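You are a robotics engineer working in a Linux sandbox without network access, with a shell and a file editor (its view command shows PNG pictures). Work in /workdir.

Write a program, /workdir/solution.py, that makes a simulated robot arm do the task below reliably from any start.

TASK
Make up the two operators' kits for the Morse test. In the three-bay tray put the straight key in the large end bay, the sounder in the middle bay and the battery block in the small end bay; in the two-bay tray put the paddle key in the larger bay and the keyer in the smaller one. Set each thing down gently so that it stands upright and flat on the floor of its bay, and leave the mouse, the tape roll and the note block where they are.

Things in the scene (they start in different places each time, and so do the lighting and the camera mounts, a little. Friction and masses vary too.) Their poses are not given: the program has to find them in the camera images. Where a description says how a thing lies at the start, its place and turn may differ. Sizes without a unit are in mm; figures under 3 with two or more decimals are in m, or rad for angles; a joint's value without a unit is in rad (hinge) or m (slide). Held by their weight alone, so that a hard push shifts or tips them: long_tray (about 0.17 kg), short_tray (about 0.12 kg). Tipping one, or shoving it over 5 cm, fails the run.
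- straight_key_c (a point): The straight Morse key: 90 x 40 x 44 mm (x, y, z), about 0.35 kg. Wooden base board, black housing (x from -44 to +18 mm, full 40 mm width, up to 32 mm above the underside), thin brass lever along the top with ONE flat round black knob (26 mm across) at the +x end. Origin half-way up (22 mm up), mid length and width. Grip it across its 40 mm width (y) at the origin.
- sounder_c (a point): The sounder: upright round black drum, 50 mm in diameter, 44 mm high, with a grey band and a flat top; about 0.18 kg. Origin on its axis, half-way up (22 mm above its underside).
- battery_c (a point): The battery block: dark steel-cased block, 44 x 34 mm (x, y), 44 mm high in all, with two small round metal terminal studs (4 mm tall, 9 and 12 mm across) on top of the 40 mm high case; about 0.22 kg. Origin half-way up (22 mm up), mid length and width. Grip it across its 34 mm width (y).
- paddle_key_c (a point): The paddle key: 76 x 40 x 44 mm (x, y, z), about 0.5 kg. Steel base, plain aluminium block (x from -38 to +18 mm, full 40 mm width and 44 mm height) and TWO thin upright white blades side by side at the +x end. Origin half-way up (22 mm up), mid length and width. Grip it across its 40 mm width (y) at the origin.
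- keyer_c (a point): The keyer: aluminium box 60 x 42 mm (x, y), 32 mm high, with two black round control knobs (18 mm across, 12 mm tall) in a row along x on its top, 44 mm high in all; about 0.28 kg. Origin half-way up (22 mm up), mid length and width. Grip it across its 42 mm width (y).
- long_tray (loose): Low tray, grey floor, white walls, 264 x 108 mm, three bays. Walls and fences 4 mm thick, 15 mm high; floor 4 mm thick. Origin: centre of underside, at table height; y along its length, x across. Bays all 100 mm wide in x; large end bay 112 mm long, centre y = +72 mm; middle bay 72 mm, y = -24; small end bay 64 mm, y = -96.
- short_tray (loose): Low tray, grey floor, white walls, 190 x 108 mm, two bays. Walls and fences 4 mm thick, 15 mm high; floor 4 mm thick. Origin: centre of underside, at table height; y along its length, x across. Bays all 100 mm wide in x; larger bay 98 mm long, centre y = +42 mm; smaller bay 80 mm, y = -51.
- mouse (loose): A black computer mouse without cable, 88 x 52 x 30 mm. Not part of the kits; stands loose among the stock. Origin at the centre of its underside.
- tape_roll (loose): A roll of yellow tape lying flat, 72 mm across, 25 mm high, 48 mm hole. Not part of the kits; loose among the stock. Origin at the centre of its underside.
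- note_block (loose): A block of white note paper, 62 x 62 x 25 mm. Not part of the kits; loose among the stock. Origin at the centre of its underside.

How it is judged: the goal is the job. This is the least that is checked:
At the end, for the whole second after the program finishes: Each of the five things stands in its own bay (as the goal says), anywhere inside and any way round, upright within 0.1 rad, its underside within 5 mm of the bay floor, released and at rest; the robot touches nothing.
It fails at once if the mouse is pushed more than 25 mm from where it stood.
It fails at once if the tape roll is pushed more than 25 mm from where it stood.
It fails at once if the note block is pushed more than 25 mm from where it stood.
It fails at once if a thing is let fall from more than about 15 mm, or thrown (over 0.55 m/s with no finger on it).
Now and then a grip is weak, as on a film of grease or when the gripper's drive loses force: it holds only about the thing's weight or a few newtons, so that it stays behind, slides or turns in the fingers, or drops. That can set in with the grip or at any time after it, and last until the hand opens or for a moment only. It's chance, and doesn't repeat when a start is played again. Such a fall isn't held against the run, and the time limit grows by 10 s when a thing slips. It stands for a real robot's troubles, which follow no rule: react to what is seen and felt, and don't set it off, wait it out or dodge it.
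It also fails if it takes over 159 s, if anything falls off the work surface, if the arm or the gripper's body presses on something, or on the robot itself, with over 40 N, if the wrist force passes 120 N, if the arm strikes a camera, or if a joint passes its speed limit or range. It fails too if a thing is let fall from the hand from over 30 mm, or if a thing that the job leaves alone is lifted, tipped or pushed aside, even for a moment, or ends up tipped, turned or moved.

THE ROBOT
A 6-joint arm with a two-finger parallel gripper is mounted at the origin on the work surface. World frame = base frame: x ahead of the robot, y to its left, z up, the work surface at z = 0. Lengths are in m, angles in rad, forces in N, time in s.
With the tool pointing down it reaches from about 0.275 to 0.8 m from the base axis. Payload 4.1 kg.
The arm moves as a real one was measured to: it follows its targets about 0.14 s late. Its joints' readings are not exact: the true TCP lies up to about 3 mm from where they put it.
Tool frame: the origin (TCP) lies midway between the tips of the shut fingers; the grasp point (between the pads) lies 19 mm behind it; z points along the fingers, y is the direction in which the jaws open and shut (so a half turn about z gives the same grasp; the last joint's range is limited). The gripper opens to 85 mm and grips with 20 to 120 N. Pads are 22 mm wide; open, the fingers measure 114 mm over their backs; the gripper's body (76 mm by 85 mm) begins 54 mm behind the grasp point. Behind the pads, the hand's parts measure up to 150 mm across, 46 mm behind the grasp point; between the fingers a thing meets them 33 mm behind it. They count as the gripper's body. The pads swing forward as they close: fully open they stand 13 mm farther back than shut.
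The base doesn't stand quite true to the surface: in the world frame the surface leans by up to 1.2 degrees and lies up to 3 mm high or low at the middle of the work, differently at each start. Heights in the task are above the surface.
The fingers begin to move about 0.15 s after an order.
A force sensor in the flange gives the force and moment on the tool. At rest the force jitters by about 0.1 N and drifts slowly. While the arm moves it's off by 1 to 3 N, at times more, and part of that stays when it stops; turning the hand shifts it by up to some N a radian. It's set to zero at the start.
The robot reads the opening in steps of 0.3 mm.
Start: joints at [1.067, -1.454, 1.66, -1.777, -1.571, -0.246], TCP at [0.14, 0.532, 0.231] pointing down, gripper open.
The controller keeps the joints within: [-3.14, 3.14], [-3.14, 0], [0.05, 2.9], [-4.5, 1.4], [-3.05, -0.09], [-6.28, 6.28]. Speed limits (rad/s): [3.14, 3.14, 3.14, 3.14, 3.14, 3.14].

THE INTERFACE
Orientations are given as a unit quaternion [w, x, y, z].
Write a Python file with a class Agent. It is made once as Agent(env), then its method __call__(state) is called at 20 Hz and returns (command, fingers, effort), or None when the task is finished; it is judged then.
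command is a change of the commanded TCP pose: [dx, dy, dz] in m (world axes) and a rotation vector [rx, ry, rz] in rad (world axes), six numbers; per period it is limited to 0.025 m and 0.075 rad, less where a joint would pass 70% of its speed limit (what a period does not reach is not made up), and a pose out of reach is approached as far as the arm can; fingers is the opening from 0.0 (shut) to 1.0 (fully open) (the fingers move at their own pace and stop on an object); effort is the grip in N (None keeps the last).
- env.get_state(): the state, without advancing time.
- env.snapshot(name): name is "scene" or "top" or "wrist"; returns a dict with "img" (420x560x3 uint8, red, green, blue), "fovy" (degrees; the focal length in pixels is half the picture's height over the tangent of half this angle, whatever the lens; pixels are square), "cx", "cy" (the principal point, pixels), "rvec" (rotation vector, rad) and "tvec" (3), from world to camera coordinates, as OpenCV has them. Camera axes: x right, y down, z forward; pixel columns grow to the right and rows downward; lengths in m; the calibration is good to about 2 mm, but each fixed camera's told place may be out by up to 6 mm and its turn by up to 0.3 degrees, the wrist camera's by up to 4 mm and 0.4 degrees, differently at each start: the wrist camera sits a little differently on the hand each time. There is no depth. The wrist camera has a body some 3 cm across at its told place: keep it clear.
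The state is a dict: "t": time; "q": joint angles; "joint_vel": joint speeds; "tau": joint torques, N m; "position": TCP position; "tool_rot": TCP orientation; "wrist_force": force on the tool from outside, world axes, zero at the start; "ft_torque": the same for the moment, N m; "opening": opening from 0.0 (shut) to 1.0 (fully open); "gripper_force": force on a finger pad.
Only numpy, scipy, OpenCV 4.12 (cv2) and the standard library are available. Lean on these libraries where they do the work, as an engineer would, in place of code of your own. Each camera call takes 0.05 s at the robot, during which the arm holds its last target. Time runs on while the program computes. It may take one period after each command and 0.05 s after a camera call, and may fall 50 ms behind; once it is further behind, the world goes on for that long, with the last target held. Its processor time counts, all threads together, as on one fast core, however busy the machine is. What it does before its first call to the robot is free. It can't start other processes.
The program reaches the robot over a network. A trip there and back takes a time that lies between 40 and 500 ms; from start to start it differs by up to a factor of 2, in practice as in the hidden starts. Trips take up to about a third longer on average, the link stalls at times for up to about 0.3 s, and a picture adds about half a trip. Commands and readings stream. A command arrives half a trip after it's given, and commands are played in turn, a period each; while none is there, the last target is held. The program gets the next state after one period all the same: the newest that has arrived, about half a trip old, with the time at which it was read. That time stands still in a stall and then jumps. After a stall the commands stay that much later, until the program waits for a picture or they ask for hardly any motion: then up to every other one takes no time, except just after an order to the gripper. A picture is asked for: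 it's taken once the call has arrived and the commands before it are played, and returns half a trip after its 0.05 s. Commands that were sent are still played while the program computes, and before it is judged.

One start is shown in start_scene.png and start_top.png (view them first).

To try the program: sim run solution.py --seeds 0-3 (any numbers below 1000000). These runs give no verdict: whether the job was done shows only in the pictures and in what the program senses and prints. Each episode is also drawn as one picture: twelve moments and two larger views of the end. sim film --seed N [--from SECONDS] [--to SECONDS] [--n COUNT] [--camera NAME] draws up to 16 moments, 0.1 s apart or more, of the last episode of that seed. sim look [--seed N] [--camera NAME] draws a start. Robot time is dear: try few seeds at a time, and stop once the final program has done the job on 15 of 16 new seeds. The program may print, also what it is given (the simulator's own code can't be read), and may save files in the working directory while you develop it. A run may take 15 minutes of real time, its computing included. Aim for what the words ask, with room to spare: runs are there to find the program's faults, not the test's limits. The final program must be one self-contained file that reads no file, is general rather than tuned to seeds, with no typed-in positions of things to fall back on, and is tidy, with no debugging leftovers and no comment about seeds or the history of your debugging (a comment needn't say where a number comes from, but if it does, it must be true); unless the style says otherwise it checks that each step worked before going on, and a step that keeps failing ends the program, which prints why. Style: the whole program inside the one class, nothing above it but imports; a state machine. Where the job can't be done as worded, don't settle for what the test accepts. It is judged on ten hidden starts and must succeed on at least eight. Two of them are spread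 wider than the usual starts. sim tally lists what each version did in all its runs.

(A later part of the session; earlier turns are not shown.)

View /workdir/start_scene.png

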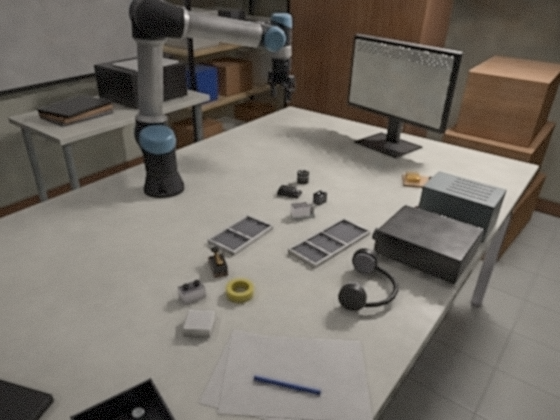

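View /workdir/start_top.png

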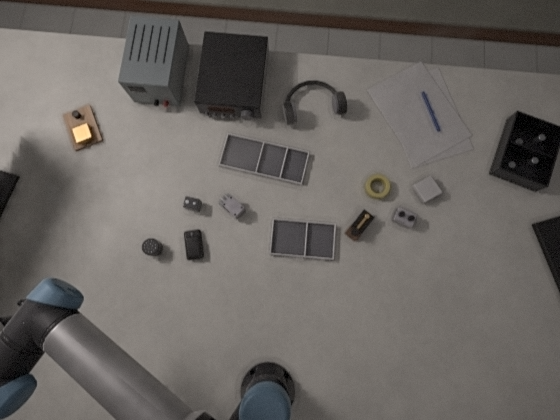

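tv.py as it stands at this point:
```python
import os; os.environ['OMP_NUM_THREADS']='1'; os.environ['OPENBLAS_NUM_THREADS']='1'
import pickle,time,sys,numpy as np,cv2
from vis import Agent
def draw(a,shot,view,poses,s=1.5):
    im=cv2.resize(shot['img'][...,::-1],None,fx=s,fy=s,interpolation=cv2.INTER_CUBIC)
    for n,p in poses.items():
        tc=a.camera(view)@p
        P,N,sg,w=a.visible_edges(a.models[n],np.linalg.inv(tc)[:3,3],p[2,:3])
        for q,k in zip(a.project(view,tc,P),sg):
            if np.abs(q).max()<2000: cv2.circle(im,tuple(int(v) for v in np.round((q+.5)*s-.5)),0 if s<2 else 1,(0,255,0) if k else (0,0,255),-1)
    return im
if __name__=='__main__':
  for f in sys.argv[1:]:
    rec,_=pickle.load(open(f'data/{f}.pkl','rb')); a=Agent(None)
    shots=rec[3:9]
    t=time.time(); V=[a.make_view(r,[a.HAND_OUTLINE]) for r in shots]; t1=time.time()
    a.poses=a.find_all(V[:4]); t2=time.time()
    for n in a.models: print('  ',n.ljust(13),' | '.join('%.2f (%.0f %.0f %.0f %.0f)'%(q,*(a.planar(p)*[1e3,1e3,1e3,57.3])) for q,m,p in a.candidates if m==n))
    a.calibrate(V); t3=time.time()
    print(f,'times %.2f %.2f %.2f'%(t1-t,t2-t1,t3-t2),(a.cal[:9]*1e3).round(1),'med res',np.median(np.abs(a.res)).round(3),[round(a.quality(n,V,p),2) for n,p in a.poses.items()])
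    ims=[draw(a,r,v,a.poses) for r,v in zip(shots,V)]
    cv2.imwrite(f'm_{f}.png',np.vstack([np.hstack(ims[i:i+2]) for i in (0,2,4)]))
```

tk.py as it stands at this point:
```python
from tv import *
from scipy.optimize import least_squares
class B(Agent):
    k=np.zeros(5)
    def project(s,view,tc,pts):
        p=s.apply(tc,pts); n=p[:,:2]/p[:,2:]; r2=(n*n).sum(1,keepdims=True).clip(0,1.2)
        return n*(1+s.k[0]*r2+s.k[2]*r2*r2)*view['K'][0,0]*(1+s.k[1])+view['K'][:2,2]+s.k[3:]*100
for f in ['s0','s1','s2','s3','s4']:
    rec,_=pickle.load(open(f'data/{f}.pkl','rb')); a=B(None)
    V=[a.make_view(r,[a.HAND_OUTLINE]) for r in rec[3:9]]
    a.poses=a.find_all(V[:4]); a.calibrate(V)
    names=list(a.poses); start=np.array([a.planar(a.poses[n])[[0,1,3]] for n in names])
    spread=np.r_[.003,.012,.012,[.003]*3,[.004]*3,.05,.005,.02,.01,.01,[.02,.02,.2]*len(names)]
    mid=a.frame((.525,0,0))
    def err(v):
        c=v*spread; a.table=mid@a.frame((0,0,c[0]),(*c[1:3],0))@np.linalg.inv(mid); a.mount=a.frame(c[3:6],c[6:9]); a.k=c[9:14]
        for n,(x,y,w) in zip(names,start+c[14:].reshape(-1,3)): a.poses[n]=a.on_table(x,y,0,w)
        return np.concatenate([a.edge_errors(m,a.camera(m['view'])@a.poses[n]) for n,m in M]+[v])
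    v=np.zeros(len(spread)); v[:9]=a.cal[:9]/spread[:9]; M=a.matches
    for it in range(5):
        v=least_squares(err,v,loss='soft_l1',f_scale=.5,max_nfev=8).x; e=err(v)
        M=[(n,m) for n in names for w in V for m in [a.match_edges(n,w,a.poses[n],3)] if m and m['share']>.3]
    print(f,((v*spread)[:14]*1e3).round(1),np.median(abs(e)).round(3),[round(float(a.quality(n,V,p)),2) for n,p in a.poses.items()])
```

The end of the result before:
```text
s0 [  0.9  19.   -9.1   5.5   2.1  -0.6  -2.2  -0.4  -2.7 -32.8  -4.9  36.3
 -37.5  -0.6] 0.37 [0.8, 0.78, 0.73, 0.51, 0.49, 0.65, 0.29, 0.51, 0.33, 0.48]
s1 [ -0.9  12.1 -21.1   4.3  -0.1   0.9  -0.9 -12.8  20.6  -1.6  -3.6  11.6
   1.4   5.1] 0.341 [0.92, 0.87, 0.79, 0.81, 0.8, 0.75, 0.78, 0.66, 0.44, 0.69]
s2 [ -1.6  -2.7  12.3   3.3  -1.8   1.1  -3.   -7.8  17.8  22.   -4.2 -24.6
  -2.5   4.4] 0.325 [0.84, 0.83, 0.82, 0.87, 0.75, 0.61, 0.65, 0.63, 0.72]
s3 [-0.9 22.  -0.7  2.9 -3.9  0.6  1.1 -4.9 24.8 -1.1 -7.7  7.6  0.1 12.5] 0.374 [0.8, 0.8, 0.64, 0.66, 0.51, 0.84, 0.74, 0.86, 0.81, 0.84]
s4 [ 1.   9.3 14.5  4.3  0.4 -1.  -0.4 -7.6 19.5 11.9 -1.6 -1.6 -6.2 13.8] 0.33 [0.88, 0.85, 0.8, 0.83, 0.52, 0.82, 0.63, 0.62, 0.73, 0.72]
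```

```bash
cd /workdir; cat > tk.py <<'E'
from tv import *
np.set_printoptions(suppress=True,linewidth=200)
for f in ['s0','s1','s3','s4']:
    rec,_=pickle.load(open(f'data/{f}.pkl','rb')); a=Agent(None)
    V=[a.make_view(r,[a.HAND_OUTLINE]) for r in rec[3:9]]
    a.poses=a.find_all(V[:4]); a.calibrate(V); print(f,(a.cal[:9]*1e3).round(1))
    for n in ('long tray','short tray','straight key','battery','sounder'):
        out=[]
        for i,v in enumerate(V):
            m=a.match_edges(n,v,a.poses[n],3)
            if not m or m['share']<.4: continue
            p=a.fit(n,[v],a.poses[n],(.01,.01,0,0,0,.1),(10,6,3,2))
            out.append('%d:%s q%.2f'%(i,((a.planar(p)-a.planar(a.poses[n]))*1e3).round(1)[[0,1,3]],a.quality(n,[v],p)))
        print('  ',n,*out)
    top=a.make_view(rec[0],[]); a.mount=np.eye(4)
    for n in a.poses:
        p=a.fit(n,[top],a.poses[n],(.01,.01,0,0,0,.1),(4,3,2)); print('     top',n,((a.planar(p)-a.planar(a.poses[n]))*1e3).round(1)[[0,1,3]],(a.planar(p)*1e3).round()[:2],round(a.quality(n,[top],p),2))
E
python3 tk.py
```

```text
s0 [-0.9 13.  -8.6  2.7  0.8  2.8 -4.9 -3.3 -3. ]
   long tray 1:[-0.  -0.2  0.6] q0.82 5:[ 0.1  0.3 -0.3] q0.81
   short tray 1:[-7.7  1.2 -0.9] q0.77 2:[-0.5  0.2 -1.2] q0.82 4:[ 0.  -0.2  1.2] q0.90 5:[-7.5  1.3  0.7] q0.83
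   straight key 2:[-5.9  2.4 26.1] q0.64 3:[ 0.4  1.  -1. ] q0.68 4:[-4.   3.7  6.9] q0.63
   battery 0:[0.1 0.1 0.2] q0.74
   sounder 3:[  -0.7   -0.  -180.5] q0.83
     top sounder [-1.4 -6.7 -0. ] [ 346. -382.] 0.94
     top long tray [ 4.  -4.2 22.5] [461. 100.] 0.62
     top battery [ 3.7 -5.5 17.9] [355. 392.] 0.78
     top note block [ 6.5  2.  11.3] [ 637. -444.] 0.7
     top mouse [ 2.4 -2.1 39.8] [586. 429.] 0.63
     top short tray [ 0.1 -1.  22.5] [581. -64.] 0.61
     top straight key [ 2.6 -1.  16.8] [ 517. -425.] 0.66
     top paddle key [ 1.   0.4 41.9] [604. 213.] 0.57
     top keyer [ -0.1  -5.6 -32.8] [364. 253.] 0.69
     top tape roll [ 5.5  0.  -0. ] [ 598. -307.] 0.64
s1 [ -1.8  13.  -18.3   3.4   0.4   1.2  -1.3 -10.3  20.5]
   long tray 0:[-0.9  0.4 -2.9] q0.71 1:[ 0.  -0.1 -0.9] q0.77 5:[-0.1 -0.1 -1.4] q0.81
   short tray 1:[-0.1 -0.5  0.4] q0.80 2:[ 0.2 -0.5 -1.1] q0.84 4:[-0.1  0.2  0.3] q0.79 5:[0.1 0.1 0.5] q0.80
   straight key 3:[-0.   0.4  0.5] q0.77 4:[ 0.  -0.2 -1.3] q0.74
   battery 0:[0. 0. 1.] q0.87
   sounder 2:[ 0.1 -2.2 -0. ] q0.83 3:[  -0.3    0.6 -130.6] q0.86 4:[   0.2   -0.3 -221.8] q0.80
     top note block [ 0.1 -6.5 13.2] [408. 398.] 0.83
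     top battery [-1.  -7.3  4. ] [404. 291.] 0.74
     top paddle key [ 1.6 -6.5 20.9] [549. 319.] 0.53
     top short tray [ 0.4 -5.4 -2.6] [460. -99.] 0.66
     top sounder [-0.8 -5.2  0.1] [ 567. -415.] 0.93
     top straight key [-0.9 -5.  -2.8] [ 481. -388.] 0.74
     top long tray [-0.2 -5.6  0.6] [669.  87.] 0.75
     top keyer [-0.2 -7.7 -6.7] [551. 426.] 0.59
     top mouse [-5.4 -3.5 16.1] [ 357. -266.] 0.74
     top tape roll [-0.8 -4.6 -0. ] [ 587. -240.] 0.66
s3 [-2.6 17.9 -0.4  1.4 -2.   2.3  0.9  0.7 13.1]
   long tray 1:[-3.6  0.4 -4.3] q0.78 2:[-0.  -0.2 -4.8] q0.80 4:[ 2.4 -0.1 -5.3] q0.87 5:[-1.  -0.  -5.5] q0.81
   short tray 1:[ -2.5   0.  -13.2] q0.86 2:[  0.7  -0.4 -12.4] q0.91 4:[ 2.3  0.7 -9.6] q0.84 5:[ -0.3  -0.3 -12.1] q0.84
   straight key 2:[-2.4 -0.   4.7] q0.77 3:[ 0.6 -0.4 -9.2] q0.71 4:[-0.1  0.1  1.8] q0.70
   battery 2:[-1.9  0.7 -7.5] q0.77 3:[ 0.9 -0.4 -0.6] q0.86 4:[0.4 0.2 2.7] q0.76
   sounder 2:[  -2.4    0.3 -130. ] q0.82 3:[  0.1  -0.4 123.7] q0.93 4:[  0.2   0.2 -43.2] q0.76
     top paddle key [ 2.2 -4.  -1.1] [546. 386.] 0.4
     top long tray [-2.8 -1.  -1.3] [ 670. -102.] 0.73
     top keyer [ -4.1  -1.2 -34.9] [ 480. -420.] 0.67
     top tape roll [ 0.5 -5.1  0. ] [418. 386.] 0.56
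     top mouse [-1.  -7.5 20.7] [420. 269.] 0.73
     top note block [ 1.8 -4.7 31.4] [605. 265.] 0.62
     top straight key [-4.8 -2.5  1.7] [ 369. -213.] 0.73
     top short tray [-2.5 -3.1 -6.9] [501. -11.] 0.72
     top battery [-4.   0.9 -5.9] [ 625. -342.] 0.77
     top sounder [-5.  -0.5 -0. ] [ 538. -357.] 0.92
s4 [ 1.8 11.2 12.1  4.3  1.2 -0.9 -1.7 -9.4 19.9]
   long tray 1:[ 0.   0.3 -0.4] q0.87 2:[ 0.2 -0.3 -0.7] q0.86 4:[-0.1  0.1 -0.1] q0.88 5:[ 0.1 -0.1  0. ] q0.76
   short tray 1:[-0.1  0.2 -0.9] q0.82 2:[ 0.3 -0.5 -0.7] q0.87 4:[ 0.2  0.  -0.7] q0.91 5:[-0.2 -0.1 -1.8] q0.81
   straight key 2:[-0.1  0.3 -4.5] q0.71 3:[-0.2  0.1  2.7] q0.69 4:[ 0.   0.  -1.2] q0.75
   battery 0:[-0.   0.   1.7] q0.87
   sounder 0:[ -0.   -0.1 -59.8] q0.85
     top battery [-2.7 -4.8  6.6] [610. 294.] 0.83
     top sounder [-3.1 -4.4  0.6] [495. 419.] 0.87
     top note block [-2.3 -3.2 38.5] [608. 427.] 0.62
     top short tray [-3.4 -2.4 -2.9] [609.  -4.] 0.62
     top mouse [-4.9 -1.9  8.9] [ 388. -297.] 0.73
     top long tray [-2.9 -2.3  1.3] [454.  -2.] 0.6
     top tape roll [-3.9 -0.8  0. ] [ 484. -430.] 0.56
     top keyer [-1.9 -4.2 15.9] [402. 369.] 0.65
     top paddle key [-1.2 -2.9 22.1] [ 575. -175.] 0.53
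     top straight key [-3.1 -1.4 19.6] [ 510. -309.] 0.71
```

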